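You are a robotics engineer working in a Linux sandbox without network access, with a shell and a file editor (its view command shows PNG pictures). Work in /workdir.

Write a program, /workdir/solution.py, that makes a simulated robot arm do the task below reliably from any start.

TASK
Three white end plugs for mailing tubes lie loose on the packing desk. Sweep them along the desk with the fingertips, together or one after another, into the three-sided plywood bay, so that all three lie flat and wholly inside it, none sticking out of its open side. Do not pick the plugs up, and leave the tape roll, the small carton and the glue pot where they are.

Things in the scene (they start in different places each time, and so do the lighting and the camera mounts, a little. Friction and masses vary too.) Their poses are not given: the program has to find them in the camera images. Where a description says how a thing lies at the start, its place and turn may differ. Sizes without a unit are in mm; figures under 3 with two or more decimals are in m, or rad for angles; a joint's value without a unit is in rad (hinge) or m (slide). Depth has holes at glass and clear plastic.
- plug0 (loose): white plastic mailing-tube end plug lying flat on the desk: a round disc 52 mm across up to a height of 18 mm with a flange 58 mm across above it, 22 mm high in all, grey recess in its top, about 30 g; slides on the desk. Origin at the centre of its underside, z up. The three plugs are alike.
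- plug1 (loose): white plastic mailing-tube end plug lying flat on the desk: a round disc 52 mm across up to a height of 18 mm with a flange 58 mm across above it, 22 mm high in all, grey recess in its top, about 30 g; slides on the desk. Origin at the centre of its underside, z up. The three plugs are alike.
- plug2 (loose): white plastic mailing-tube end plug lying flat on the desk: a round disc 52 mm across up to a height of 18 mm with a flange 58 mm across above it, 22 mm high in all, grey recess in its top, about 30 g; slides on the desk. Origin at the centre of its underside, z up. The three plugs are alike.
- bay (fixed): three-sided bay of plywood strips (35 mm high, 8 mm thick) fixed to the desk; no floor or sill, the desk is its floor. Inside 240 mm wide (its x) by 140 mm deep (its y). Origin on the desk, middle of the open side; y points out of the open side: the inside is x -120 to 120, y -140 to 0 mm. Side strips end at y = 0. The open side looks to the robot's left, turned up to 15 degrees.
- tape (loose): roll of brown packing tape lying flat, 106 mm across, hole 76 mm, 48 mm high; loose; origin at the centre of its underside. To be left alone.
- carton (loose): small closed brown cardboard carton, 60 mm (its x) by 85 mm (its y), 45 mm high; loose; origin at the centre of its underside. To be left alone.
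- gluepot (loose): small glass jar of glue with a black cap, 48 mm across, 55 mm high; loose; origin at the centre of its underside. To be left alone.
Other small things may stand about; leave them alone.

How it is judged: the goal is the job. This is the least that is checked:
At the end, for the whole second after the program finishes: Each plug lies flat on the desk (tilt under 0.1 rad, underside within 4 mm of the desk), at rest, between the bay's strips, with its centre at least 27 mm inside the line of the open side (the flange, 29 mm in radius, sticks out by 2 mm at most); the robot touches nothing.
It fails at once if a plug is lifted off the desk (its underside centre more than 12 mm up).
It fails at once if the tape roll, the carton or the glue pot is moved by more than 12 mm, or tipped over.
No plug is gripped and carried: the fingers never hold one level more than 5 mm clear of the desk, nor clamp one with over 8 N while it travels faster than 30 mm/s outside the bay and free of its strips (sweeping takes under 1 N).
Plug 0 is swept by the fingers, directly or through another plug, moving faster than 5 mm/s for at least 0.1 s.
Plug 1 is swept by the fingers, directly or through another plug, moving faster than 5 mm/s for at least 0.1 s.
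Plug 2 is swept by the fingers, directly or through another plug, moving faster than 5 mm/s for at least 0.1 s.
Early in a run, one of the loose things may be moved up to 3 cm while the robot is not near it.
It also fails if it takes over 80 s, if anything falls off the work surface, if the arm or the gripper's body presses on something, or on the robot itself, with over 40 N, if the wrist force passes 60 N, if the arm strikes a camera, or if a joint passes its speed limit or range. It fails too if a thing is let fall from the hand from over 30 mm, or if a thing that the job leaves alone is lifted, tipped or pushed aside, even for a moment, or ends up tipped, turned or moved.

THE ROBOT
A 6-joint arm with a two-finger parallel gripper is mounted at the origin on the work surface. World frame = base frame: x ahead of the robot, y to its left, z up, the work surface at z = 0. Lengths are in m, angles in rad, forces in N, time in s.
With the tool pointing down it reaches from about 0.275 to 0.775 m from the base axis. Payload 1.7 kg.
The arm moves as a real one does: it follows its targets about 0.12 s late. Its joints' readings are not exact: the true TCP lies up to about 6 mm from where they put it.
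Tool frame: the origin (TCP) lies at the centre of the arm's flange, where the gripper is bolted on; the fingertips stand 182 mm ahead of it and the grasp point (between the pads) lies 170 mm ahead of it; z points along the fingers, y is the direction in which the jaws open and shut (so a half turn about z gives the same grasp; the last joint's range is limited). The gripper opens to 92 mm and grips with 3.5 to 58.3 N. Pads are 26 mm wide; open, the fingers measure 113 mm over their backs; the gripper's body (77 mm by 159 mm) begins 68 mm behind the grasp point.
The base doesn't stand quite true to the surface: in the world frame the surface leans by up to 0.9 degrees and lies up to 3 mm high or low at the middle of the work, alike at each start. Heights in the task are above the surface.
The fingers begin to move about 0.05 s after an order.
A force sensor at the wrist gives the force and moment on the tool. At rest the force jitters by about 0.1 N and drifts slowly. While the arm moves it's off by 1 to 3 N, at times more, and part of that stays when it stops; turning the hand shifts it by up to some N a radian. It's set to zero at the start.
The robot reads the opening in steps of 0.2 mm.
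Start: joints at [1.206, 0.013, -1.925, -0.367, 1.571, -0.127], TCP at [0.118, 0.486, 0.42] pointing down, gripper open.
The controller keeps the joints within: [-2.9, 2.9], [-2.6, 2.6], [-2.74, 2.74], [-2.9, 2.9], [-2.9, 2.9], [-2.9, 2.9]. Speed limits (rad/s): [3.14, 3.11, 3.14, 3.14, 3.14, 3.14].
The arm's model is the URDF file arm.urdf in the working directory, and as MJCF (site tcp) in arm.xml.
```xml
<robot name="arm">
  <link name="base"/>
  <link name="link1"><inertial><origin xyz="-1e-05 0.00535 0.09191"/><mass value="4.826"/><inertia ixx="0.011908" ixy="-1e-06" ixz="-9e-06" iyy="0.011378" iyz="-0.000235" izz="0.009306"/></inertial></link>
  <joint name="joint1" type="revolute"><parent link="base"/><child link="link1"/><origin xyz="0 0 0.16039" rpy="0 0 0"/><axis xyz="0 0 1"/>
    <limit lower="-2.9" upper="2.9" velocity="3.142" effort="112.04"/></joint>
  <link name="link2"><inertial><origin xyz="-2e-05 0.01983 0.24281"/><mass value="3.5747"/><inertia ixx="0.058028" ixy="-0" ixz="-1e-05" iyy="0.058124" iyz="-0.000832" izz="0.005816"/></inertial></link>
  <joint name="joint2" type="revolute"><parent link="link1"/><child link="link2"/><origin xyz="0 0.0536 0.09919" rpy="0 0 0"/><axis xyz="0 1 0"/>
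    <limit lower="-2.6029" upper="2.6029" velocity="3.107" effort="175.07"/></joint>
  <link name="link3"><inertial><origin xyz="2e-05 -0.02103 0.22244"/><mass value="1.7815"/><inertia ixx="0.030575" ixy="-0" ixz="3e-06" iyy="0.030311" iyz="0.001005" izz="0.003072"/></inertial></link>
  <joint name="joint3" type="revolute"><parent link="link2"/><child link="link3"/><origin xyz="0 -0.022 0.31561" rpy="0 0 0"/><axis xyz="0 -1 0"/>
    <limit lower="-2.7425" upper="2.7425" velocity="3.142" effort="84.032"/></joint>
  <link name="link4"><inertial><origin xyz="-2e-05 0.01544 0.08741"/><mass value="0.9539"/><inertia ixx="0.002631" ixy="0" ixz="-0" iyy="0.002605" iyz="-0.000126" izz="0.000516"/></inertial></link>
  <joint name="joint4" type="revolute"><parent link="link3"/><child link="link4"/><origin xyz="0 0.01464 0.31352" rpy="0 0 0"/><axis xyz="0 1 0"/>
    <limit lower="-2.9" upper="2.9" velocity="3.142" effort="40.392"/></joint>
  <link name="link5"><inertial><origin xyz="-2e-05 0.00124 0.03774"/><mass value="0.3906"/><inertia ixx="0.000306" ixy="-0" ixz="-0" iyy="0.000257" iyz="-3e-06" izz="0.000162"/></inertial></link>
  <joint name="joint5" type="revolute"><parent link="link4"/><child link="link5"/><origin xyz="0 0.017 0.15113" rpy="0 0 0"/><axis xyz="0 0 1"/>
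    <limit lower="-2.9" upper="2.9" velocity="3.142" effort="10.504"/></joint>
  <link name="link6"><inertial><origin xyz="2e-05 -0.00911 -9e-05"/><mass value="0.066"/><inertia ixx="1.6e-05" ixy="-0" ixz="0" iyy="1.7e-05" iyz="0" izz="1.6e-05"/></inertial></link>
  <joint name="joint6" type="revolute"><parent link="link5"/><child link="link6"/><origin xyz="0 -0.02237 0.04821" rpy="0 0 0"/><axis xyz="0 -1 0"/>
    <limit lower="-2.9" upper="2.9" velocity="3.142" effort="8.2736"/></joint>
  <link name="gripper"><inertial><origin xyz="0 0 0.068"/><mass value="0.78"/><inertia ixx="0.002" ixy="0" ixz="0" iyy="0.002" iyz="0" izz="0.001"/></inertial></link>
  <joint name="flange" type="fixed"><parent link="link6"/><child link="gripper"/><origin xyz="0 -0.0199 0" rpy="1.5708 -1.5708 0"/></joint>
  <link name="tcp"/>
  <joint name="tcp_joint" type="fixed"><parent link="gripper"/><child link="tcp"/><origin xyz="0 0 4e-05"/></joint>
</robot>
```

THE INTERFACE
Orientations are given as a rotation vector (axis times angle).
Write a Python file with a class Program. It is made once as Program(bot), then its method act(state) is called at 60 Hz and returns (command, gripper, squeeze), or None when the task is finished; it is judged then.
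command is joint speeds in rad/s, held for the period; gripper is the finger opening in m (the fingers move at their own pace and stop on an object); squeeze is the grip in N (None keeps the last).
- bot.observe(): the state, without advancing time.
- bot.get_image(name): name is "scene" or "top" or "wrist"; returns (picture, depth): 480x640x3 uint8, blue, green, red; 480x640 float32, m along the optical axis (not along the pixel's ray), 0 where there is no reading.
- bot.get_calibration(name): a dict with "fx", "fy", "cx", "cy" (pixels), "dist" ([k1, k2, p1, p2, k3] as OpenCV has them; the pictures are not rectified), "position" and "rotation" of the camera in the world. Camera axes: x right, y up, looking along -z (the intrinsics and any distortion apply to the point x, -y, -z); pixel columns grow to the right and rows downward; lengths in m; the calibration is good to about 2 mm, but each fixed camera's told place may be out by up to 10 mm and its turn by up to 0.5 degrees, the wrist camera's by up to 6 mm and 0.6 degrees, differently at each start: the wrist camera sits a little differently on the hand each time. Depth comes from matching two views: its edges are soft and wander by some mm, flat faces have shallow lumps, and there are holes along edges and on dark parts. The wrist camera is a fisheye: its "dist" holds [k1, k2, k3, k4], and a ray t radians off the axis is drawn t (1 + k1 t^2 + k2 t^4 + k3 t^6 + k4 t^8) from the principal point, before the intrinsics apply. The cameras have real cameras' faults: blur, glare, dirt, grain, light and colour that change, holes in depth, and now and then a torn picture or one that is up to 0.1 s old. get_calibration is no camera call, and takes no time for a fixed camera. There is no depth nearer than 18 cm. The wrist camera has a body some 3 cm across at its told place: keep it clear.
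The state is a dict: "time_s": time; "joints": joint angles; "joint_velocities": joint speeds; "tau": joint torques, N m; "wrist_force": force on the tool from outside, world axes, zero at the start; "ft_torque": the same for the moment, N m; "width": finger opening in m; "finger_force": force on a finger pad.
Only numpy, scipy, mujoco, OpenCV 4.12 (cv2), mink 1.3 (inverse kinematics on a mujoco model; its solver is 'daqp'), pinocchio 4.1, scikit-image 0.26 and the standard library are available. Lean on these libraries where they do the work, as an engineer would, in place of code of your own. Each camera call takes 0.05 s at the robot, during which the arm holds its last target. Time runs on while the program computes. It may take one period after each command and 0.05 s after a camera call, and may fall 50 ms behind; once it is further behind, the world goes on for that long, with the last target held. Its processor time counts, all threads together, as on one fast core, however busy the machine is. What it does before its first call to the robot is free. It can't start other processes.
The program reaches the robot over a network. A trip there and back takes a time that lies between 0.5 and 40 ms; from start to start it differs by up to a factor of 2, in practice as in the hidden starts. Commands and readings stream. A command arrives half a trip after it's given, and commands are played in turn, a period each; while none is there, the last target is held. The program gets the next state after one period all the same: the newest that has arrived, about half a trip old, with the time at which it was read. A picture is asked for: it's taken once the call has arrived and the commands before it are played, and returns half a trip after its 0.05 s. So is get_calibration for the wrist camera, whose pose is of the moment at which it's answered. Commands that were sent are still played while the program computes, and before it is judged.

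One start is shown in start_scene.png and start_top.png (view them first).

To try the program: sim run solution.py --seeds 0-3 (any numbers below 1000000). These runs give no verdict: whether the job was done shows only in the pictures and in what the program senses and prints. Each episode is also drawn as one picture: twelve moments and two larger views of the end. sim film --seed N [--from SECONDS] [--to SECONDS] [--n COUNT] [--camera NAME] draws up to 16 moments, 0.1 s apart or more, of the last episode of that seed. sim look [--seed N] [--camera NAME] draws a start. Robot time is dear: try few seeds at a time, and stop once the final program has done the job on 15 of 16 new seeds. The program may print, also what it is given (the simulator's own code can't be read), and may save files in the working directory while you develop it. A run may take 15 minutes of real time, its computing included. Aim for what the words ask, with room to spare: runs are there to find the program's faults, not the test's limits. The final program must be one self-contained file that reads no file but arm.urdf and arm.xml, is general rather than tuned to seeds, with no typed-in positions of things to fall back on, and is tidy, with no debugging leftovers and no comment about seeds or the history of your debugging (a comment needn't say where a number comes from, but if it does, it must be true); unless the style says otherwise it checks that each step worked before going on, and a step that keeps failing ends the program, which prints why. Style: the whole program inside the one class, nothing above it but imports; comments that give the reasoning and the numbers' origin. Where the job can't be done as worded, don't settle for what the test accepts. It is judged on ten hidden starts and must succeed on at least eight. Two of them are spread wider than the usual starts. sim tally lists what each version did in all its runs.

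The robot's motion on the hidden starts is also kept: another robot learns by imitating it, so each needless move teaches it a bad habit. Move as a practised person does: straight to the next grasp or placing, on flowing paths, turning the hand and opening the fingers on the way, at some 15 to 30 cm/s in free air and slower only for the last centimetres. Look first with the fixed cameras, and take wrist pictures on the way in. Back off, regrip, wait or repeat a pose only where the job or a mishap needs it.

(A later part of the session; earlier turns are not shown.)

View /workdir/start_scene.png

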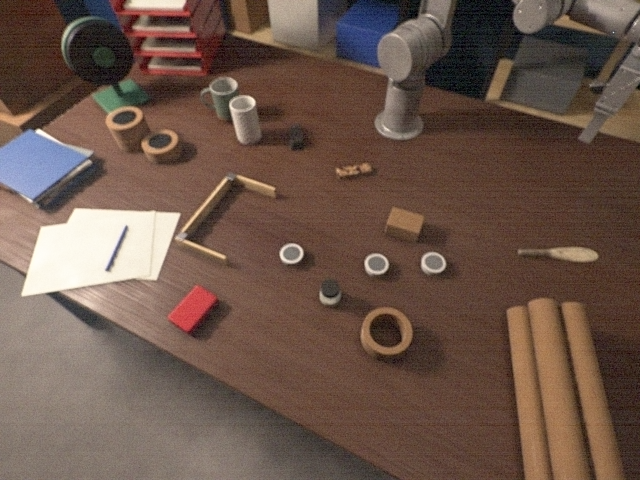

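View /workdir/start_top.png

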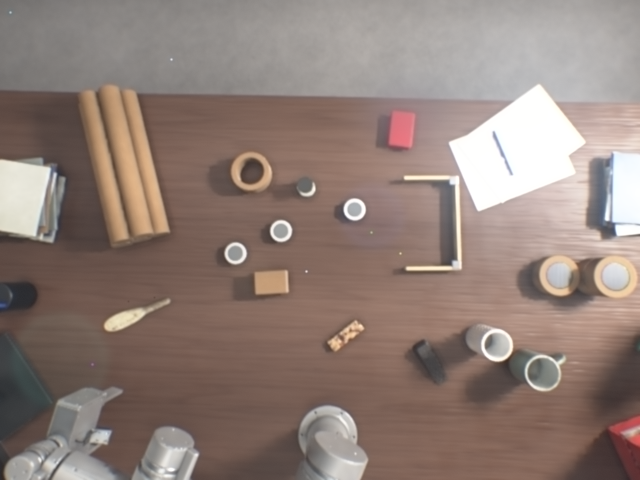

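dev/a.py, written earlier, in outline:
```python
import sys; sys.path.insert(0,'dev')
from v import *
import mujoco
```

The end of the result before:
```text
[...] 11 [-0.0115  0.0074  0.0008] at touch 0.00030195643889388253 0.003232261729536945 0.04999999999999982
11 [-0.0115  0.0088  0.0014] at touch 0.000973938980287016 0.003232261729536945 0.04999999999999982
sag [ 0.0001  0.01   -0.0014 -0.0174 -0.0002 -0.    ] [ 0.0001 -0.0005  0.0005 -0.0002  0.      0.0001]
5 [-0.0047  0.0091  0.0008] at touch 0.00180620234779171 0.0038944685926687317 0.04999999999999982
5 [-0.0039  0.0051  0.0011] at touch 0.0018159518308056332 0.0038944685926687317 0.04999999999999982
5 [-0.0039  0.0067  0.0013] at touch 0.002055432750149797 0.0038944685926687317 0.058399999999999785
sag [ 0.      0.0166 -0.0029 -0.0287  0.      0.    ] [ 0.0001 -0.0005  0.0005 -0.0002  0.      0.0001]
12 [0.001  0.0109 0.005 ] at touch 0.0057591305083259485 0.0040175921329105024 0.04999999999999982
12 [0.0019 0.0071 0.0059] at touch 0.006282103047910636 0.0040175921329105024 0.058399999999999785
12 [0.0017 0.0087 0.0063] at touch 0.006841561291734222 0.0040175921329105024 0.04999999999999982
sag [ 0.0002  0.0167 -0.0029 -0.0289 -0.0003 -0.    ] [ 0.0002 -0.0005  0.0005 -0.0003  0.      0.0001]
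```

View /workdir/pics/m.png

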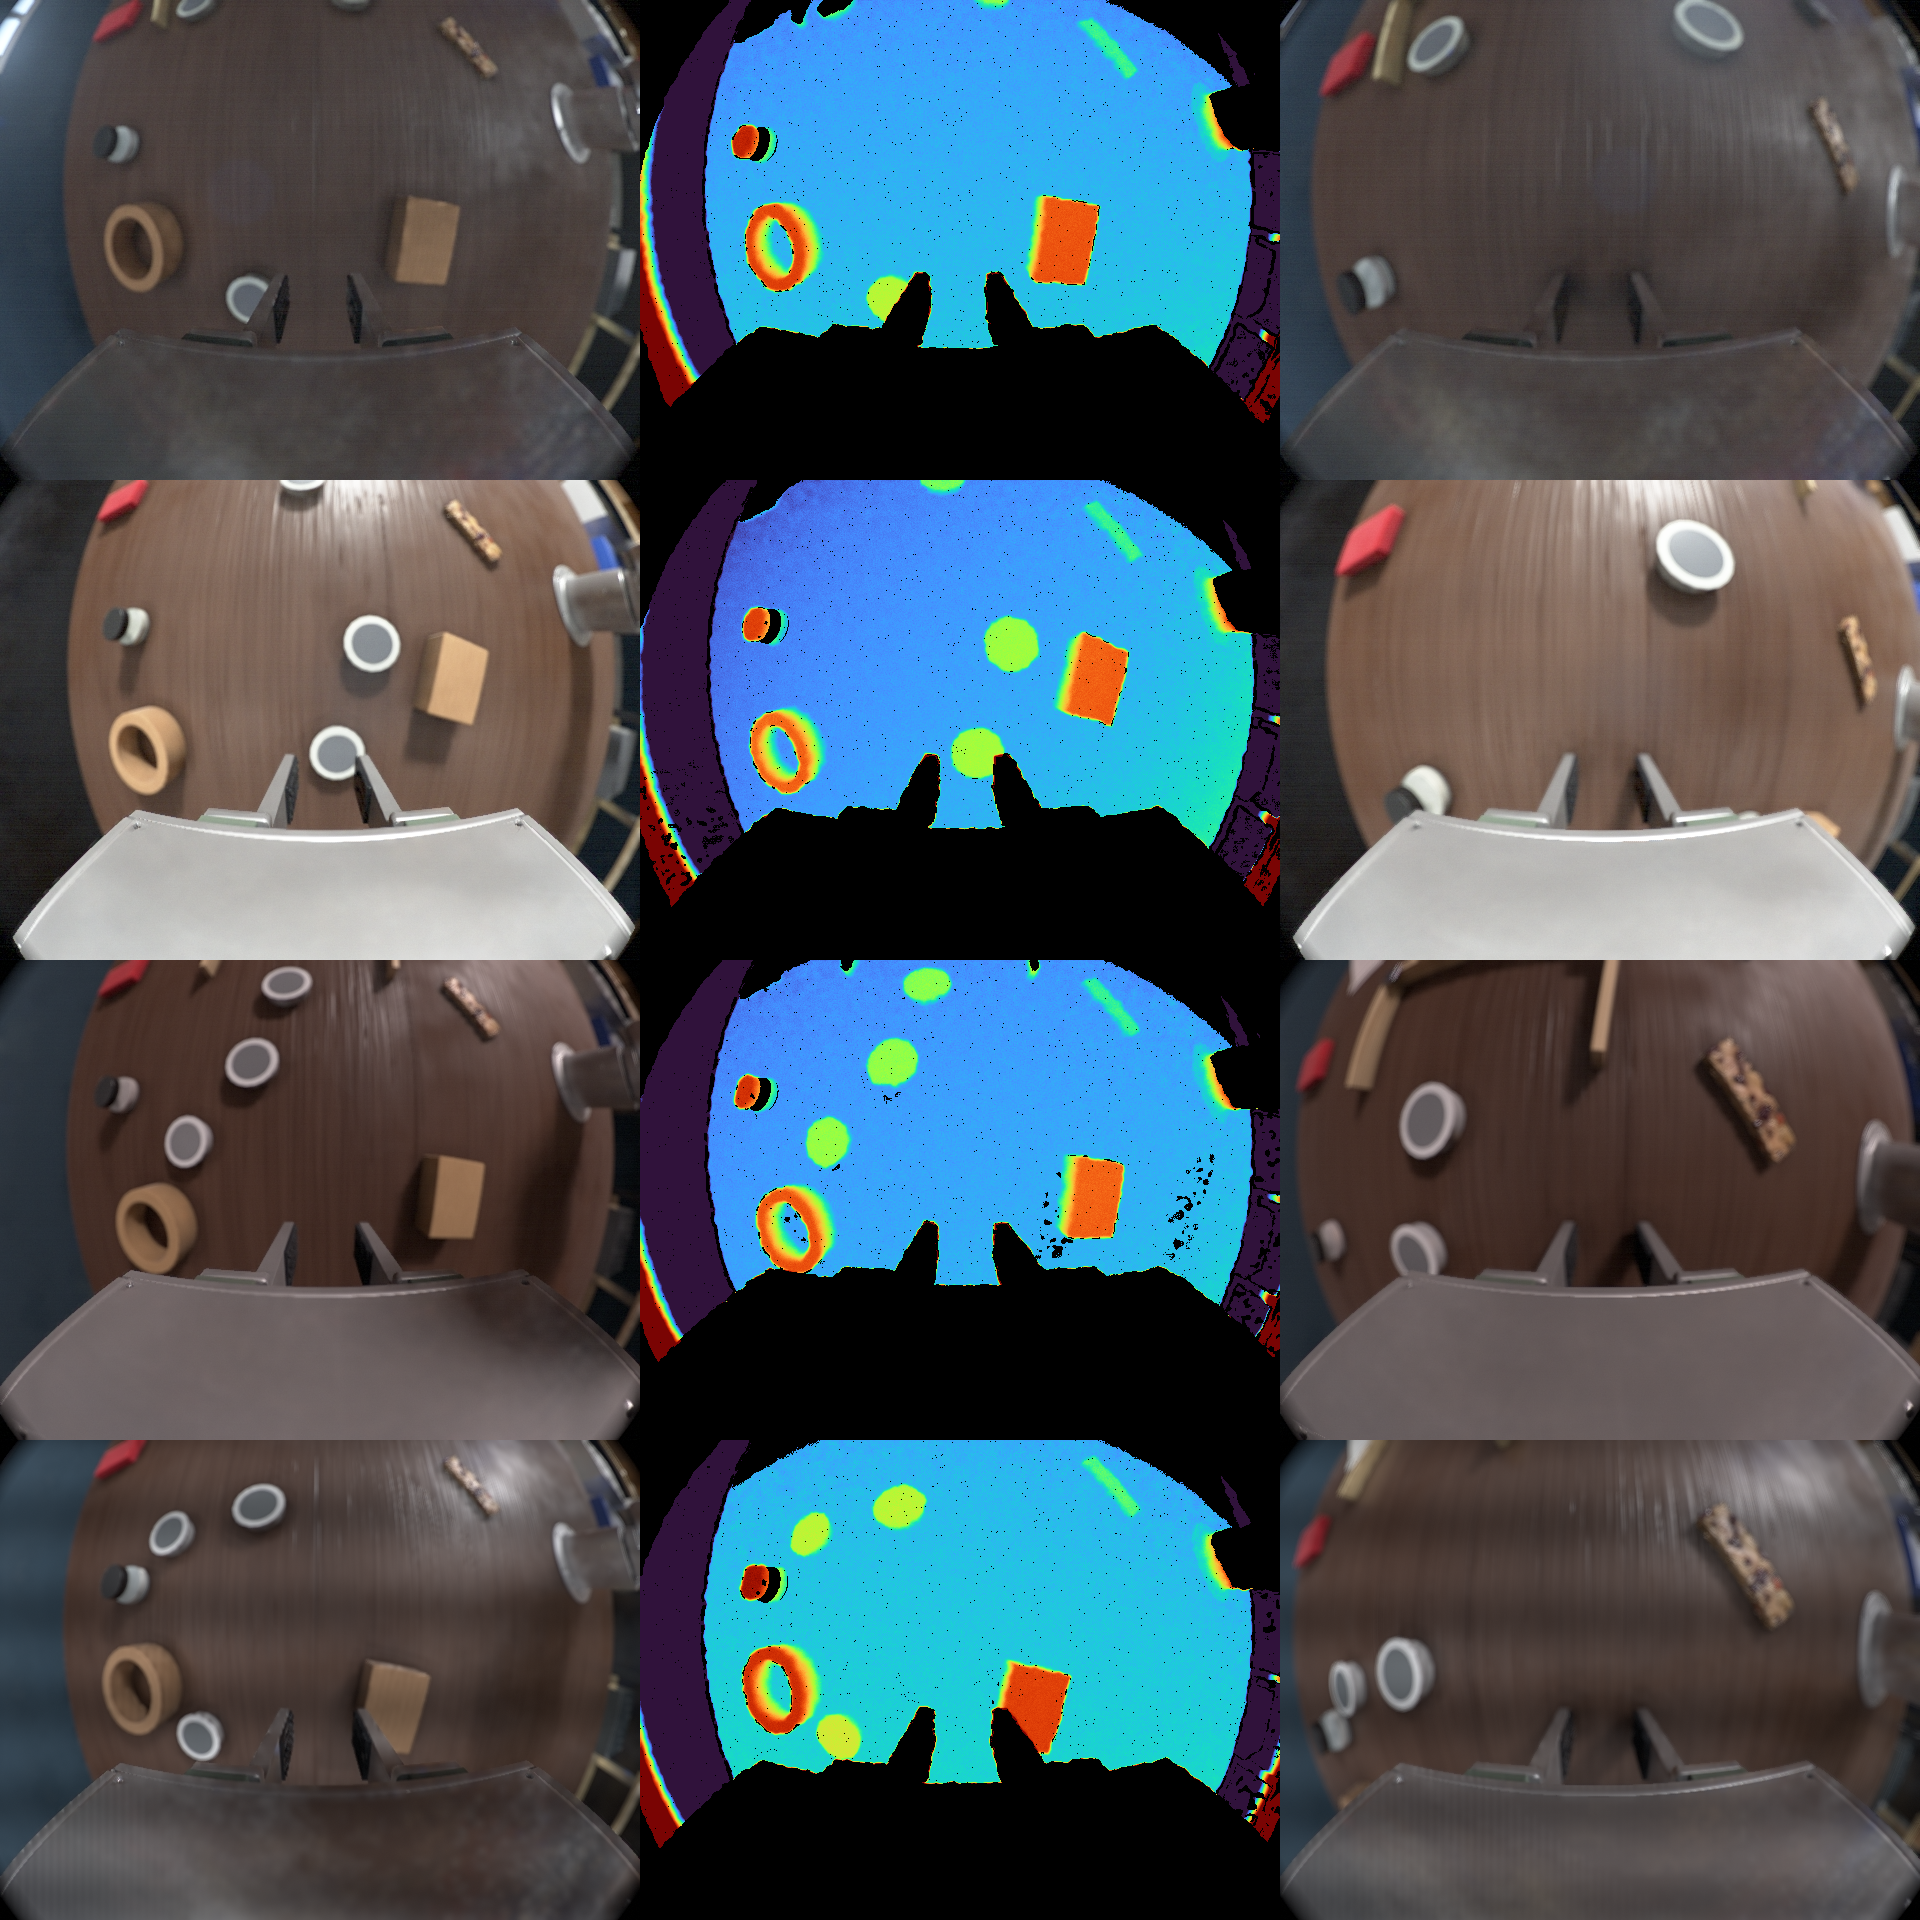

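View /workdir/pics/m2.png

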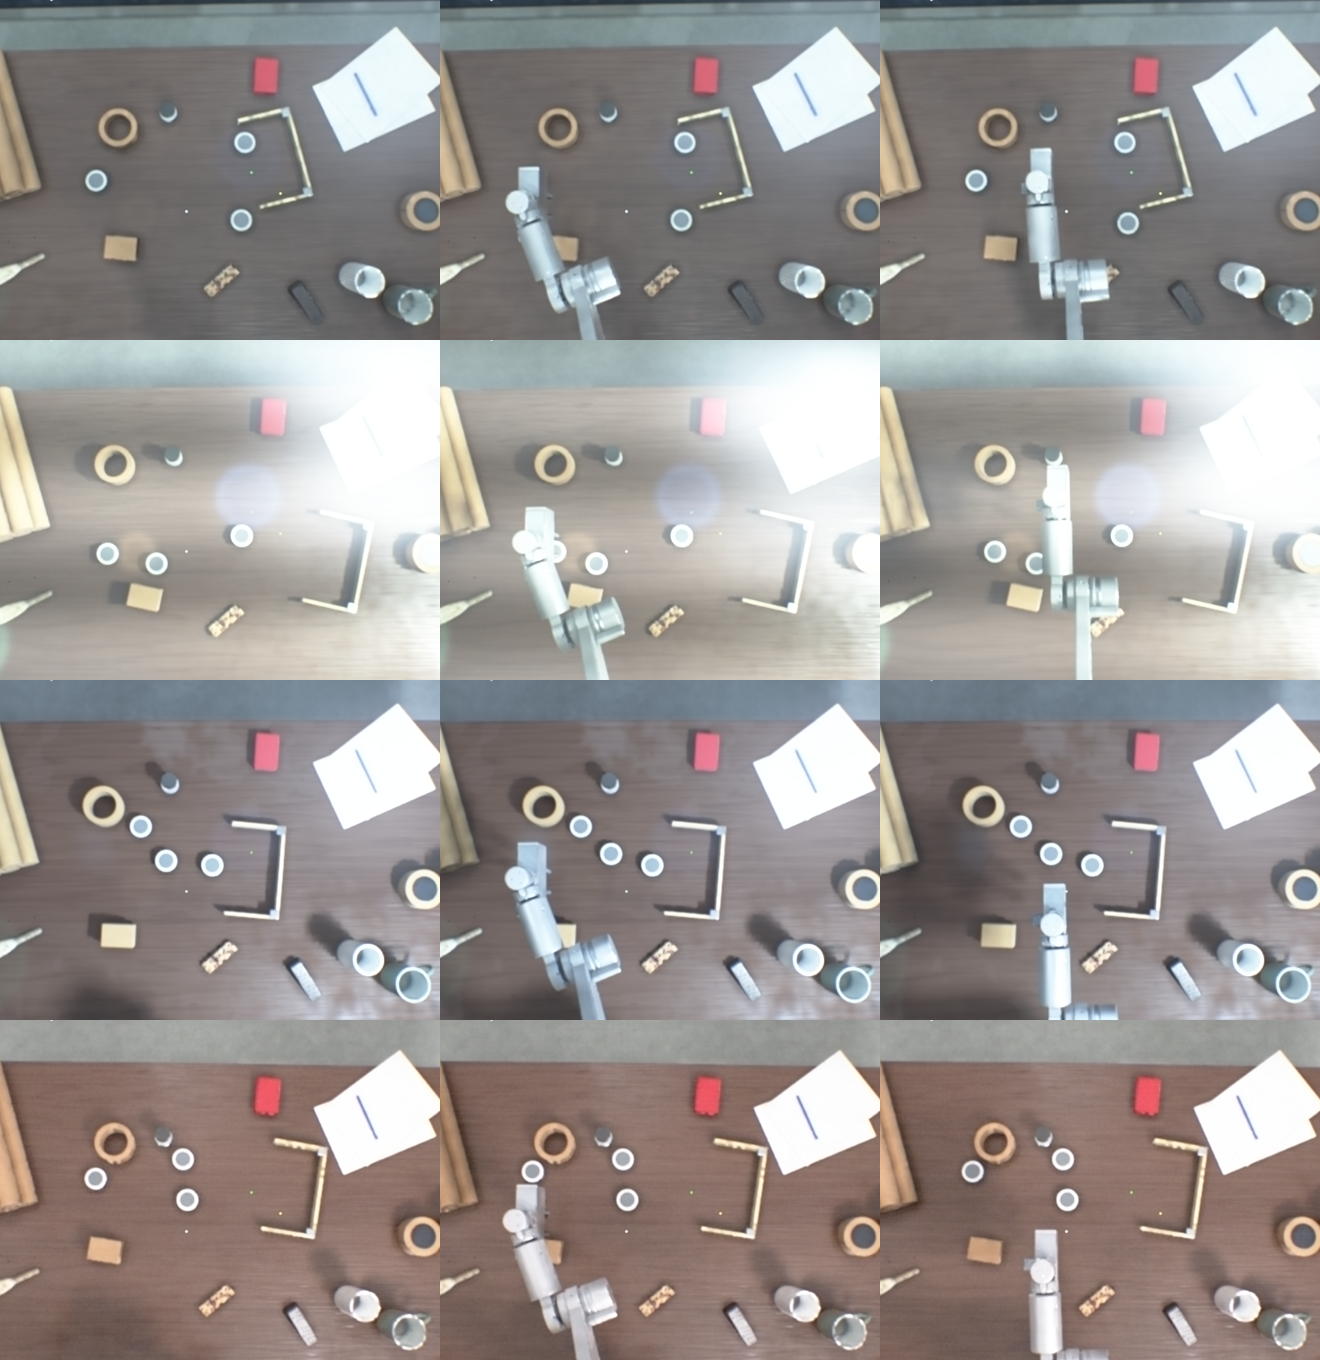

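```bash
cd /workdir; cat > solution.py <<'E'
import cv2
import mujoco
import numpy as np
from scipy.ndimage import gaussian_filter1d, map_coordinates
from scipy.optimize import least_squares, linear_sum_assignment
from scipy.spatial.transform import Rotation
from scipy.special import comb


class Program:
    """Sweeps the three plugs into the bay, one after another.

    The fingers stand a little apart behind a plug, so that its flange nestles between their
    front edges. This cradle centres and steers the plug without ever gripping it. The fixed
    cameras give a map of the desk, a wrist picture on the way to each plug ties that map to
    the hand, and another on the way out checks that the plug has arrived.

    Units are m, rad, s and N. A hand pose is (x, y, z, yaw) of the point between the
    fingertips; yaw is the direction of the tool's x axis, the side that carries the camera.
    A thing's pose is (x, y, yaw).
    """

    class Stuck(Exception):
        """The job cannot go on; the message says why."""

    DT = 1 / 60

    # Sizes from the task description.
    TIP = 0.182                     # fingertips ahead of the flange
    PAD = 0.013                     # half a pad's width
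    FINGER = 0.0105                 # a finger's thickness: (113 - 92) / 2 mm
    PLUG_R = 0.029
    HEIGHT = {"plug": 0.022, "bay": 0.035, "tape": 0.048, "carton": 0.045, "gluepot": 0.055}
    # Radius of a circle about the thing's origin that holds all of it.
    EXTENT = {"plug": 0.029, "bay": 0.196, "tape": 0.053, "carton": 0.053, "gluepot": 0.024}
    PLUGS = ("plug0", "plug1", "plug2")

    # With this opening the finger edges meet the flange 38 degrees either side of dead astern,
    # and the two fingers together (57 mm) are no wider than the plug that they follow.
    GAP = 0.036
    SEAT = PAD + (PLUG_R ** 2 - (GAP / 2) ** 2) ** 0.5      # hand behind a cradled plug's centre
    CRAB = 0.35                     # the hand may point this far off the path: half of 38 degrees
    RUN_UP = 0.009                  # the fingers come down this far short of the plug
    SWEEP_Z = 0.010                 # tips about midway between the desk and the flange (18 mm)
    HOVER_Z = 0.100                 # clears the glue pot, and keeps its cap in depth range (18 cm)
    # Places side by side in the bay's frame: 14 mm between plugs, 19 mm to the side strips,
    # and flanges 36 mm inside the open side.
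    SLOTS = ((-0.072, -0.065), (0.0, -0.065), (0.072, -0.065))
    INSIDE = 0.037                  # a centre this deep is in: the flange's radius and 8 mm spare
    MARGIN = 0.004                  # least planned clearance; the planner seeks far more

    AIR_SPEED, AIR_TURN, SWEEP_SPEED, SWEEP_TURN = 0.29, 1.8, 0.16, 1.2

    # The height maps' grid covers what the arm can reach in front of it, and a border.
    CELL = 0.002
    ORIGIN = np.array([0.14, -0.56])
    SHAPE = (360, 560)

    def __init__(self, bot):
        cv2.setNumThreads(1)
        self.bot = bot
        self.model = mujoco.MjModel.from_xml_path("arm.xml")
        self.data = mujoco.MjData(self.model)
        self.site = self.model.site("tcp").id
        self.rng = np.random.default_rng(0)
        self.rays = {}
        self.state = self.joints = self.pose = None
        self.queue = np.zeros((0, 4))       # steps of the hand still to come, one a period
        self.opening = 0.092
        self.swept = set()
        self.script = self.job()

    # ------------------------------------------------------------------ motion

    def act(self, state):
        self.state = state
        if self.joints is None:
            self.joints = np.array(state["joints"], float)
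            position, axes = self.flange(self.joints)
            self.pose = np.r_[position - [0, 0, self.TIP], np.arctan2(axes[1, 0], axes[0, 0])]
        try:
            next(self.script)
        except StopIteration:
            return None
        if len(self.queue):
            self.pose = self.pose + self.queue[0]
            self.queue = self.queue[1:]
        # Speeds stay under 80 % of the joints' limit; what is cut is made up afterwards.
        speeds = (self.solve(self.pose) - self.joints) / self.DT
        speeds /= max(1.0, np.abs(speeds).max() / 2.5)
        self.joints = self.joints + speeds * self.DT
        return speeds, self.opening, 10.0

    def flange(self, joints):
        self.data.qpos[:] = joints
        mujoco.mj_kinematics(self.model, self.data)
        return (self.data.site_xpos[self.site].copy(),
                self.data.site_xmat[self.site].reshape(3, 3).copy())

    def solve(self, pose):
        """Joints for a hand pose near the present one, tool down: two Newton steps."""
        c, s = np.cos(pose[3]), np.sin(pose[3])
        wanted = np.array([[c, s, 0], [s, -c, 0], [0, 0, -1]])
        joints, jacobian = self.joints.copy(), np.zeros((6, 6))
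        for _ in range(2):
            position, axes = self.flange(joints)
            mujoco.mj_comPos(self.model, self.data)
            mujoco.mj_jacSite(self.model, self.data, jacobian[:3], jacobian[3:], self.site)
            error = np.r_[pose[:3] + [0, 0, self.TIP] - position,
                          Rotation.from_matrix(wanted @ axes.T).as_rotvec()]
            joints += np.linalg.solve(jacobian.T @ jacobian + 1e-5 * np.eye(6), jacobian.T @ error)
        return np.clip(joints, -self.LIMITS, self.LIMITS)

    LIMITS = np.array([2.9, 2.6, 2.74, 2.9, 2.9, 2.9]) - 0.03

    def add(self, steps, delay=0.0):
        """Lay a stroke over those under way. Overlapping strokes round the corners, and a
        correction is just one more stroke, so the hand need not stop for it."""
        start = max(0, round(delay / self.DT))
        queue = np.zeros((max(len(self.queue), start + len(steps)), 4))
        queue[:len(self.queue)] = self.queue
        queue[start:start + len(steps)] += steps
        self.queue = queue

    def stroke(self, change, duration=0.0):
        """Steps of a straight move with soft ends, as fast as allowed or taking `duration`."""
        change = np.asarray(change, float)
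        cruise = max(np.linalg.norm(change[:3]) / self.AIR_SPEED, abs(change[3]) / self.AIR_TURN)
        ramp = np.clip(0.6 * np.sqrt(cruise), 0.1, 0.45)
        duration = max(duration, cruise + ramp, 2 * ramp)
        t = np.linspace(0, duration, int(duration / self.DT) + 2)[1:-1]
        speed = np.sin(np.pi / 2 * np.minimum(np.minimum(t, duration - t) / ramp, 1)) ** 2
        return np.outer(speed / speed.sum(), change)

    def bound_for(self):
        return self.pose + self.queue.sum(0)

    def time_left(self):
        return len(self.queue) * self.DT

    def until(self, time_left):
        while self.time_left() > time_left:
            yield

    def settle(self):
        """Play out the strokes, and wait for the arm, which follows 0.12 s late."""
        yield from self.until(0)
        for _ in range(10):
            yield

    # ------------------------------------------------------------------ seeing

    @staticmethod
    def turn(angle):
        return np.array([[np.cos(angle), -np.sin(angle)], [np.sin(angle), np.cos(angle)]])

    @staticmethod
    def kind(name):
        return name.rstrip("012")

    @staticmethod
    def intrinsics(cal):
        return (np.array([[cal["fx"], 0, cal["cx"]], [0, cal["fy"], cal["cy"]], [0, 0, 1]]),
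                np.asarray(cal["dist"], float))

    def pixel_rays(self, camera, cal):
        """Each pixel's ray at unit depth, and the area that the pixel covers there."""
        if camera not in self.rays:
            # The lenses are smooth, so every fourth pixel is enough.
            coarse = np.stack(np.meshgrid(np.arange(1.5, 640, 4), np.arange(1.5, 480, 4)), -1)
            lens = cv2.fisheye if camera == "wrist" else cv2
            flat = lens.undistortPoints(coarse.reshape(-1, 1, 2), *self.intrinsics(cal))
            x, y = cv2.split(cv2.resize(flat.reshape(coarse.shape).astype(np.float32), (640, 480)))
            (xv, xu), (yv, yu) = np.gradient(x), np.gradient(y)
            self.rays[camera] = cv2.merge([x, -y, -np.ones_like(x)]), np.abs(xu * yv - xv * yu)
        return self.rays[camera]

    def calibrate_wrist(self):
        """Find where the wrist camera really sits, from the open fingers in its pictures.

        The fingers are too near for depth, so they show as holes, whatever the light. The
        camera is shifted until the fingers' known edges lie on the outline of those holes.
        """
        self.wrist_cal = cal = self.bot.get_calibration("wrist")
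        position, axes = self.flange(self.state["joints"])
        place = axes.T @ (cal["position"] - position)
        facing = axes.T @ Rotation.from_rotvec(cal["rotation"]).as_matrix()
        outlines = []
        for _ in range(3):      # the median of three outvotes a torn picture
            hole = cv2.medianBlur((self.bot.get_image("wrist")[1] == 0).astype(np.uint8), 5)
            outlines.append(cv2.distanceTransform(hole, cv2.DIST_L2, 5)
                            - cv2.distanceTransform(1 - hole, cv2.DIST_L2, 5))
        outline = cv2.GaussianBlur(np.median(outlines, 0), (0, 0), 1)
        y = self.state["width"] / 2
        edges = np.vstack([
            np.linspace([-0.010, y, self.TIP], [0.010, y, self.TIP], 8),                # tip, inner
            np.linspace([-self.PAD, y, self.TIP - 0.025], [-self.PAD, y, self.TIP - 0.004], 8),  # rear
            np.linspace([self.PAD, y + 0.002, self.TIP], [self.PAD, y + 0.004, self.TIP], 4)])  # front
        edges = np.vstack([edges, edges * [1, -1, 1]])

        def misfit(shift_mm):
            seen = (edges - place - shift_mm / 1000) @ facing * [1, -1, -1]
            pixels = cv2.fisheye.distortPoints((seen[:, :2] / seen[:, 2:])[None], *self.intrinsics(cal))[0]
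            # The holes are about 2 pixels larger than the fingers.
            return np.r_[map_coordinates(outline, pixels.T[::-1], order=1) - 2.0, shift_mm / 2]

        shift = least_squares(misfit, np.zeros(3), loss="soft_l1", bounds=(-7, 7)).x / 1000
        self.mount = place + shift, facing

    def height_map(self, camera, depth, cal, position, axes):
        """Heights above the desk on the grid, how well each cell was seen (0 to 1), and the
        desk's plane z = a x + b y + c as this picture has it."""
        rays, area = self.pixel_rays(camera, cal)
        points = cv2.transform(rays * depth[..., None], np.c_[axes, position])
        cells = np.rint((points[..., :2] - self.ORIGIN) / self.CELL)
        # Anything above 0.2 m is the arm, anything well below zero is the floor.
        good = ((depth > 0) & (points[..., 2] > -0.04) & (points[..., 2] < 0.2)
                & (cells[..., 0] >= 0) & (cells[..., 0] < self.SHAPE[0])
                & (cells[..., 1] >= 0) & (cells[..., 1] < self.SHAPE[1]))
        if good.sum() < 15000:
            return None
        points, cells = points[good], cells[good].astype(int)
        sample = points[::23].astype(float)
        design = np.c_[sample[:, :2], np.ones(len(sample))]
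        plane = np.array([0, 0, np.median(sample[:, 2])])
        for band in (0.015, 0.008, 0.005, 0.004):
            near = np.abs(design @ plane - sample[:, 2]) < band
            plane = np.linalg.lstsq(design[near], sample[near, 2], rcond=None)[0]
        height = points[:, 2] - plane[0] * points[:, 0] - plane[1] * points[:, 1] - plane[2]
        # A point counts by the level area that its pixel covers, so the thin smear of points
        # behind a soft edge counts for little.
        weight = area[good] * depth[good] ** 3 / np.maximum(position[2] - points[:, 2], 0.05) / self.CELL ** 2
        index = cells[:, 0] * self.SHAPE[1] + cells[:, 1]
        seen, total = (cv2.GaussianBlur(np.bincount(index, w, np.prod(self.SHAPE)).astype(np.float32)
                                        .reshape(self.SHAPE), (0, 0), 0.8 if camera == "wrist" else 1.2)
                       for w in (weight, weight * height))
        return total / np.maximum(seen, 1e-3), np.clip(2 * seen - 0.6, 0, 1), plane

    def distance(self, kind, yaw, offsets):
        """Signed distance from a thing's outline, at offsets from its origin."""
        x, y = np.moveaxis(offsets @ self.turn(yaw), -1, 0)

        def box(dx, dy):
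            return np.hypot(np.maximum(dx, 0), np.maximum(dy, 0)) + np.minimum(np.maximum(dx, dy), 0)

        if kind == "bay":       # two side strips and the back strip
            return np.minimum(box(abs(abs(x) - 0.124) - 0.004, abs(y + 0.074) - 0.074),
                              box(abs(x) - 0.128, abs(y + 0.144) - 0.004))
        if kind == "carton":
            return box(abs(x) - 0.030, abs(y) - 0.0425)
        if kind == "tape":      # a ring from 38 to 53 mm
            return abs(np.hypot(x, y) - 0.0455) - 0.0075
        return np.hypot(x, y) - self.EXTENT[kind]

    def window(self, centre, radius):
        """The grid's slices round a point, and those cells' offsets from it."""
        middle = np.rint((centre - self.ORIGIN) / self.CELL).astype(int)
        n = int(radius / self.CELL)
        low, high = np.clip(middle - n, 0, self.SHAPE), np.clip(middle + n + 1, 0, self.SHAPE)
        cells = np.stack(np.meshgrid(*map(np.arange, low, high), indexing="ij"), -1)
        return tuple(map(slice, low, high)), self.ORIGIN + cells * self.CELL - centre

    def template(self, kind, yaw):
        """Weights over a thing's top and over the rim of desk round it, each summing to 1."""
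        n = int((self.EXTENT[kind] + 0.012) / self.CELL)
        steps = np.arange(-n, n + 1, dtype=np.float32) * self.CELL
        d = self.distance(kind, yaw, np.stack(np.meshgrid(steps, steps, indexing="ij"), -1))
        top = np.clip(0.5 - d / self.CELL, 0, 1)
        rim = np.clip(0.5 + (0.010 - d) / self.CELL, 0, 1) - top
        return (top / top.sum()).astype(np.float32), (rim / rim.sum()).astype(np.float32)

    def match(self, view, kind, yaws, centre=None, reach=0.0, count=1):
        """The best `count` poses of a thing in a view, each with its score and the share of
        its top that was seen. The search is within `reach` of `centre`, or everywhere.

        A cell votes +1 if it is as high as the thing, -1 if not and 0 if unseen. The score is
        half the mean vote on top less that on the rim: 1 at best, 0 on bare desk.
        """
        area, corner = (slice(None), slice(None)), self.ORIGIN
        if centre is not None:
            area, offsets = self.window(centre, reach + self.EXTENT[kind] + 0.014)
            if min(offsets.shape[:2]) < 8:
                return []
            corner = centre + offsets[0, 0]
        height, seen, h = view[0][area], view[1][area], self.HEIGHT[kind]
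        # Thin strips come out lower than they are.
        low, full = (0.2 * h, 0.6 * h) if kind == "bay" else (0.35 * h, 0.8 * h)
        votes = (seen * np.interp(height, [low, full, h + 0.008, h + 0.018], [-1, 1, 1, -1])).astype(np.float32)
        templates = [self.template(kind, yaw) for yaw in yaws]
        scores = np.array([cv2.filter2D(votes, -1, (top - rim) / 2, borderType=cv2.BORDER_CONSTANT)
                           for top, rim in templates])
        allowed = np.ones(votes.shape, np.uint8) if centre is None else (
            np.hypot(*np.moveaxis(offsets, -1, 0)) <= reach).astype(np.uint8)
        found = []
        for _ in range(count):
            peak = np.unravel_index(np.argmax(np.where(allowed, scores, -1)), scores.shape)
            if not allowed[peak[1:]]:
                break
            # A parabola through the neighbours places the peak between the steps.
            fine = np.array(peak, float)
            for axis in range(3):
                line = scores[peak[:axis] + (slice(max(peak[axis] - 1, 0), peak[axis] + 2),) + peak[axis + 1:]]
                if len(line) == 3 and line[1] > max(line[0], line[2]):
                    fine[axis] += (line[0] - line[2]) / (2 * (line[0] - 2 * line[1] + line[2]))
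            top = templates[peak[0]][0]
            under = cv2.warpAffine(seen, np.float32([[1, 0, len(top) // 2 - peak[2]],
                                                     [0, 1, len(top) // 2 - peak[1]]]), top.shape)
            pose = np.r_[corner + fine[1:] * self.CELL, np.interp(fine[0], range(len(yaws)), yaws)]
            found.append((pose, float(scores[peak]), float((under * top).sum())))
            cv2.circle(allowed, (int(peak[2]), int(peak[1])), int(0.05 / self.CELL), 0, -1)
        return found

    def shifted(self, grid, shift):
        move = np.float32([[1, 0, shift[1] / self.CELL], [0, 1, shift[0] / self.CELL]])
        return cv2.warpAffine(grid, move, self.SHAPE[::-1])

    def whiteness(self, picture, cal, shift, plane, pose):
        """How much lighter than the desk round it the ring of a supposed plug is, 0 to 1."""
        angles = np.linspace(0, 2 * np.pi, 24, endpoint=False)
        ring = np.c_[np.cos(angles), np.sin(angles)]
        nudges = np.stack(np.meshgrid(*[np.arange(-0.008, 0.009, 0.002)] * 2), -1).reshape(-1, 1, 1, 2)
        xy = pose[:2] - shift + nudges + np.array([0.0245 * ring, 0.038 * ring])
        z = xy @ plane[:2] + plane[2] + self.HEIGHT["plug"]
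        seen = Rotation.from_rotvec(cal["rotation"]).inv().apply(
            np.c_[xy.reshape(-1, 2), z.ravel()] - cal["position"]) * [1, -1, -1]
        pixels = cv2.projectPoints(seen, np.zeros(3), np.zeros(3), *self.intrinsics(cal))[0][:, 0]
        # White is light in all three colours; wood and cardboard are not.
        light = map_coordinates(picture, pixels.T[::-1], output=float, order=1).reshape(z.shape)
        white, desk = np.percentile(light[:, 0], 20, axis=1), np.median(light[:, 1], axis=1)
        return float(np.max((white - desk) / (white + 1)))

    def survey(self):
        """Map the desk with the fixed cameras. Returns what is missing from the map, if anything."""
        shots = []
        for camera in ("top", "scene"):
            cal = self.bot.get_calibration(camera)
            picture, depth = self.bot.get_image(camera)
            view = self.height_map(camera, depth, cal, cal["position"],
                                   Rotation.from_rotvec(cal["rotation"]).as_matrix())
            if view is None:
                return "desk"
            shots.append((view, np.minimum.reduce(cv2.split(picture)), cal))
        # Each camera may be 2 cm out: slide the two maps together and meet halfway.
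        a, b = (np.clip(view[0] - 0.006, 0, 0.025) * view[1] for view, _, _ in shots)
        n = 20
        fit = cv2.matchTemplate(a, b[n:-n, n:-n], cv2.TM_CCOEFF_NORMED)
        apart = (np.array(cv2.minMaxLoc(fit)[3][::-1]) - n) * self.CELL
        shifts = (-apart / 2, apart / 2)
        seen = sum(self.shifted(view[1], s) for (view, _, _), s in zip(shots, shifts))
        height = sum(self.shifted(view[0] * view[1], s) for (view, _, _), s in zip(shots, shifts))
        view = height / np.maximum(seen, 1e-3), np.minimum(seen, 1)
        self.planes = [shot[0][2] for shot in shots]
        self.desk = np.mean(self.planes, 0)

        # The open side looks along +y, turned up to 15 degrees; twice that is searched.
        self.things, self.scores = {}, {}
        for kind, yaws in (("bay", np.radians(np.arange(-30, 31, 4))), ("tape", [0]),
                           ("carton", np.radians(np.arange(-90, 90, 15))), ("gluepot", [0])):
            pose, score, _ = self.match(view, kind, yaws)[0]
            self.scores[kind] = score
            if score > 0.35:
                pose = self.match(view, kind, self.yaws_near(kind, pose), pose[:2], 0.008)[0][0]
                self.things[kind] = pose
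        candidates = []
        for pose, score, _ in self.match(view, "plug", [0], count=7):
            white = max(self.whiteness(picture, cal, shift, own[2], pose)
                        for (own, picture, cal), shift in zip(shots, shifts))
            self.scores[len(self.scores)] = (round(score, 2), round(white, 2))
            if score > 0.3 and white > 0.15:
                candidates.append((score + white, pose))
        candidates.sort(key=lambda c: -c[0])
        self.things.update(zip(self.PLUGS, (pose for _, pose in candidates)))
        if "bay" not in self.things:
            return "bay"
        if len(candidates) < 3:
            return "three plugs"

        # Whatever else stands up is kept as it was seen. The lumps in the fixed cameras' depth
        # reach some 8 mm, and a known thing's blur some 14 mm beyond its outline.
        self.clutter = cv2.GaussianBlur(view[0], (0, 0), 1.5) * (view[1] > 0.5)
        self.clutter[(self.clutter < 0.010) | (self.clearance(self.things) < 0.014)] = 0
        self.clutter *= cv2.morphologyEx((self.clutter > 0).astype(np.uint8), cv2.MORPH_OPEN, np.ones((4, 4), np.uint8))
        self.clutter_shift = np.zeros(2)
        self.tied = False
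        self.view = view
        return None

    @staticmethod
    def yaws_near(kind, pose):
        step = {"bay": 0.025, "carton": 0.12}.get(kind)
        return pose[2] + step * np.arange(-2, 3) if step else [0]

    def clearance(self, names):
        """Distance from each cell to the nearest of these things, up to 9 cm."""
        field = np.full(self.SHAPE, 0.09, np.float32)
        for name in names:
            kind, pose = self.kind(name), self.things[name]
            area, offsets = self.window(pose[:2], self.EXTENT[kind] + 0.09)
            field[area] = np.minimum(field[area], self.distance(kind, pose[2], offsets))
        return field

    def wrist_view(self):
        """Take a wrist picture, on the move or not, and make a height map of it."""
        depth = self.bot.get_image("wrist")[1]
        after = self.bot.observe()
        joints = after["joints"] - self.AGE * after["joint_velocities"]
        position, axes = self.flange(joints)
        return self.height_map("wrist", depth, self.wrist_cal,
                               position + axes @ self.mount[0], axes @ self.mount[1])

    AGE = 0.05
E
cat > dev/off.py <<'E'
import sys; sys.path.insert(0,'/workdir')
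import numpy as np,cv2,pickle,time
from solution import Program
np.set_printoptions(precision=4,suppress=True,linewidth=170)
class Bot:
    def __init__(s,fn):
        d=pickle.load(open(fn,'rb')); s.d=d
        if 'pics' in d:
            st=[p for p in d['pics'] if p['tag']=='start']
            s.im={n:[p['im'] for p in st if p['n']==n] for n in('top','scene','wrist')}; s.cal={p['n']:p['cal'] for p in st}; s.st=d['log'][0][0]
        else:
            s.im={n:d[n] for n in('top','scene','wrist')}; s.cal={n:d[n+'_cal'] for n in s.im}; s.st=d['st']
        s.k=0
    def get_image(s,n): s.k+=1; return s.im[n][s.k%len(s.im[n])]
    def get_calibration(s,n): return s.cal[n]
    def observe(s): return s.st
Program.job=getattr(Program,'job',lambda s:None)
def draw(P,view,things):
    im=cv2.applyColorMap(np.clip((view[0]+.01)/.07*255,0,255).astype(np.uint8),cv2.COLORMAP_TURBO); im=(im*view[1][...,None]).astype(np.uint8)
    old=P.things; P.things=things; f=P.clearance(things); P.things=old
    im[abs(f)<.001]=255
    return im
def load(fn):
    b=Bot(fn); P=Program(b); P.state=b.st; return b,P
if __name__=='__main__':
    ims=[]
    for n in 's1 e1 s3 s5 e5 s8 s9 s11 e11 s12 e12'.split():
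        b,P=load(f'data/{n}.pkl'); t=time.process_time(); P.calibrate_wrist(); t1=time.process_time(); r=P.survey(); t2=time.process_time()
        print(n,(P.mount[0]-[.0671,-.0017,.02])*1000,r,round(t1-t,3),round(t2-t1,3),{k:np.round(v,2).tolist() for k,v in P.scores.items()})
        if n[0]=='s':
            im=draw(P,P.view,P.things); im[P.clutter>0]//=2; ims.append(im)
    ims+= [ims[0]*0]*2
    cv2.imwrite('pics/m.png',np.vstack([np.hstack(ims[i:i+3]) for i in (0,3,6)]))
E
python dev/off.py
```

View /workdir/pics/m.png

```text
s1 [-0.0379  2.9218  4.9371] None 0.024 0.368 {'bay': 0.54, 'tape': 0.69, 'carton': 0.8, 'gluepot': 0.71, 4: [0.82, 0.51], 5: [0.79, 0.58], 6: [0.77, 0.54], 7: [0.53, -0.01], 8: [0.4, 0.01], 9: [0.37, -0.01], 10: [0.35, -0.03]}
e1 [-0.3401  2.2733  1.6024] None 0.022 0.384 {'bay': 0.54, 'tape': 0.7, 'carton': 0.8, 'gluepot': 0.74, 4: [0.8, 0.53], 5: [0.78, 0.55], 6: [0.77, 0.58], 7: [0.53, -0.03], 8: [0.41, 0.04], 9: [0.37, -0.04], 10: [0.34, -0.03]}
s3 [-0.3147 -0.8949  0.5648] None 0.019 0.341 {'bay': 0.49, 'tape': 0.69, 'carton': 0.81, 'gluepot': 0.69, 4: [0.83, 0.7], 5: [0.83, 0.67], 6: [0.82, 0.62], 7: [0.59, 0.16], 8: [0.45, 0.14], 9: [0.35, -0.24], 10: [0.35, -0.04]}
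s5 [ 0.0402 -0.0477  0.0475] None 0.018 0.35 {'bay': 0.53, 'tape': 0.65, 'carton': 0.79, 'gluepot': 0.74, 4: [0.84, 0.69], 5: [0.82, 0.58], 6: [0.79, 0.73], 7: [0.54, -0.01], 8: [0.49, 0.04], 9: [0.34, -0.09], 10: [0.33, -0.35]}
e5 [-0.0076 -0.0538  0.202 ] None 0.018 0.34 {'bay': 0.51, 'tape': 0.66, 'carton': 0.82, 'gluepot': 0.71, 4: [0.82, 0.59], 5: [0.81, 0.69], 6: [0.78, 0.73], 7: [0.52, -0.01], 8: [0.49, 0.04], 9: [0.4, -0.08], 10: [0.36, 0.02]}
s8 [-0.441   0.4651  1.474 ] None 0.02 0.332 {'bay': 0.54, 'tape': 0.67, 'carton': 0.79, 'gluepot': 0.78, 4: [0.82, 0.7], 5: [0.77, 0.74], 6: [0.77, 0.71], 7: [0.55, 0.13], 8: [0.49, 0.32], 9: [0.35, -0.5], 10: [0.35, -0.01]}
s9 [ 0.0429 -2.0182  0.0857] None 0.025 0.338 {'bay': 0.47, 'tape': 0.69, 'carton': 0.81, 'gluepot': 0.75, 4: [0.8, 0.64], 5: [0.75, 0.76], 6: [0.75, 0.7], 7: [0.62, 0.01], 8: [0.44, 0.07], 9: [0.35, 0.07], 10: [0.34, -0.36]}
s11 [ 2.8276 -2.4921  0.3119] None 0.019 0.332 {'bay': 0.47, 'tape': 0.76, 'carton': 0.82, 'gluepot': 0.8, 4: [0.83, 0.7], 5: [0.82, 0.68], 6: [0.81, 0.72], 7: [0.4, -0.03], 8: [0.39, -0.01], 9: [0.34, -0.2], 10: [0.33, -0.15]}
e11 [ 1.2657 -1.3614  2.1123] None 0.018 0.319 {'bay': 0.47, 'tape': 0.76, 'carton': 0.81, 'gluepot': 0.73, 4: [0.83, 0.72], 5: [0.8, 0.7], 6: [0.78, 0.68], 7: [0.42, -0.04], 8: [0.35, -0.2], 9: [0.32, -0.09], 10: [0.28, -0.13]}
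s12 [ 0.0326 -0.044   0.05  ] None 0.017 0.323 {'bay': 0.55, 'tape': 0.71, 'carton': 0.81, 'gluepot': 0.79, 4: [0.82, 0.65], 5: [0.82, 0.65], 6: [0.78, 0.61], 7: [0.59, -0.01], 8: [0.48, 0.12], 9: [0.42, 0.1], 10: [0.32, -0.08]}
e12 [-3.832  -0.522   7.1817] None 0.021 0.339 {'bay': 0.51, 'tape': 0.72, 'carton': 0.82, 'gluepot': 0.8, 4: [0.82, 0.65], 5: [0.81, 0.64], 6: [0.75, 0.61], 7: [0.6, -0.0], 8: [0.45, 0.14], 9: [0.41, 0.08], 10: [0.31, -0.09]}
```

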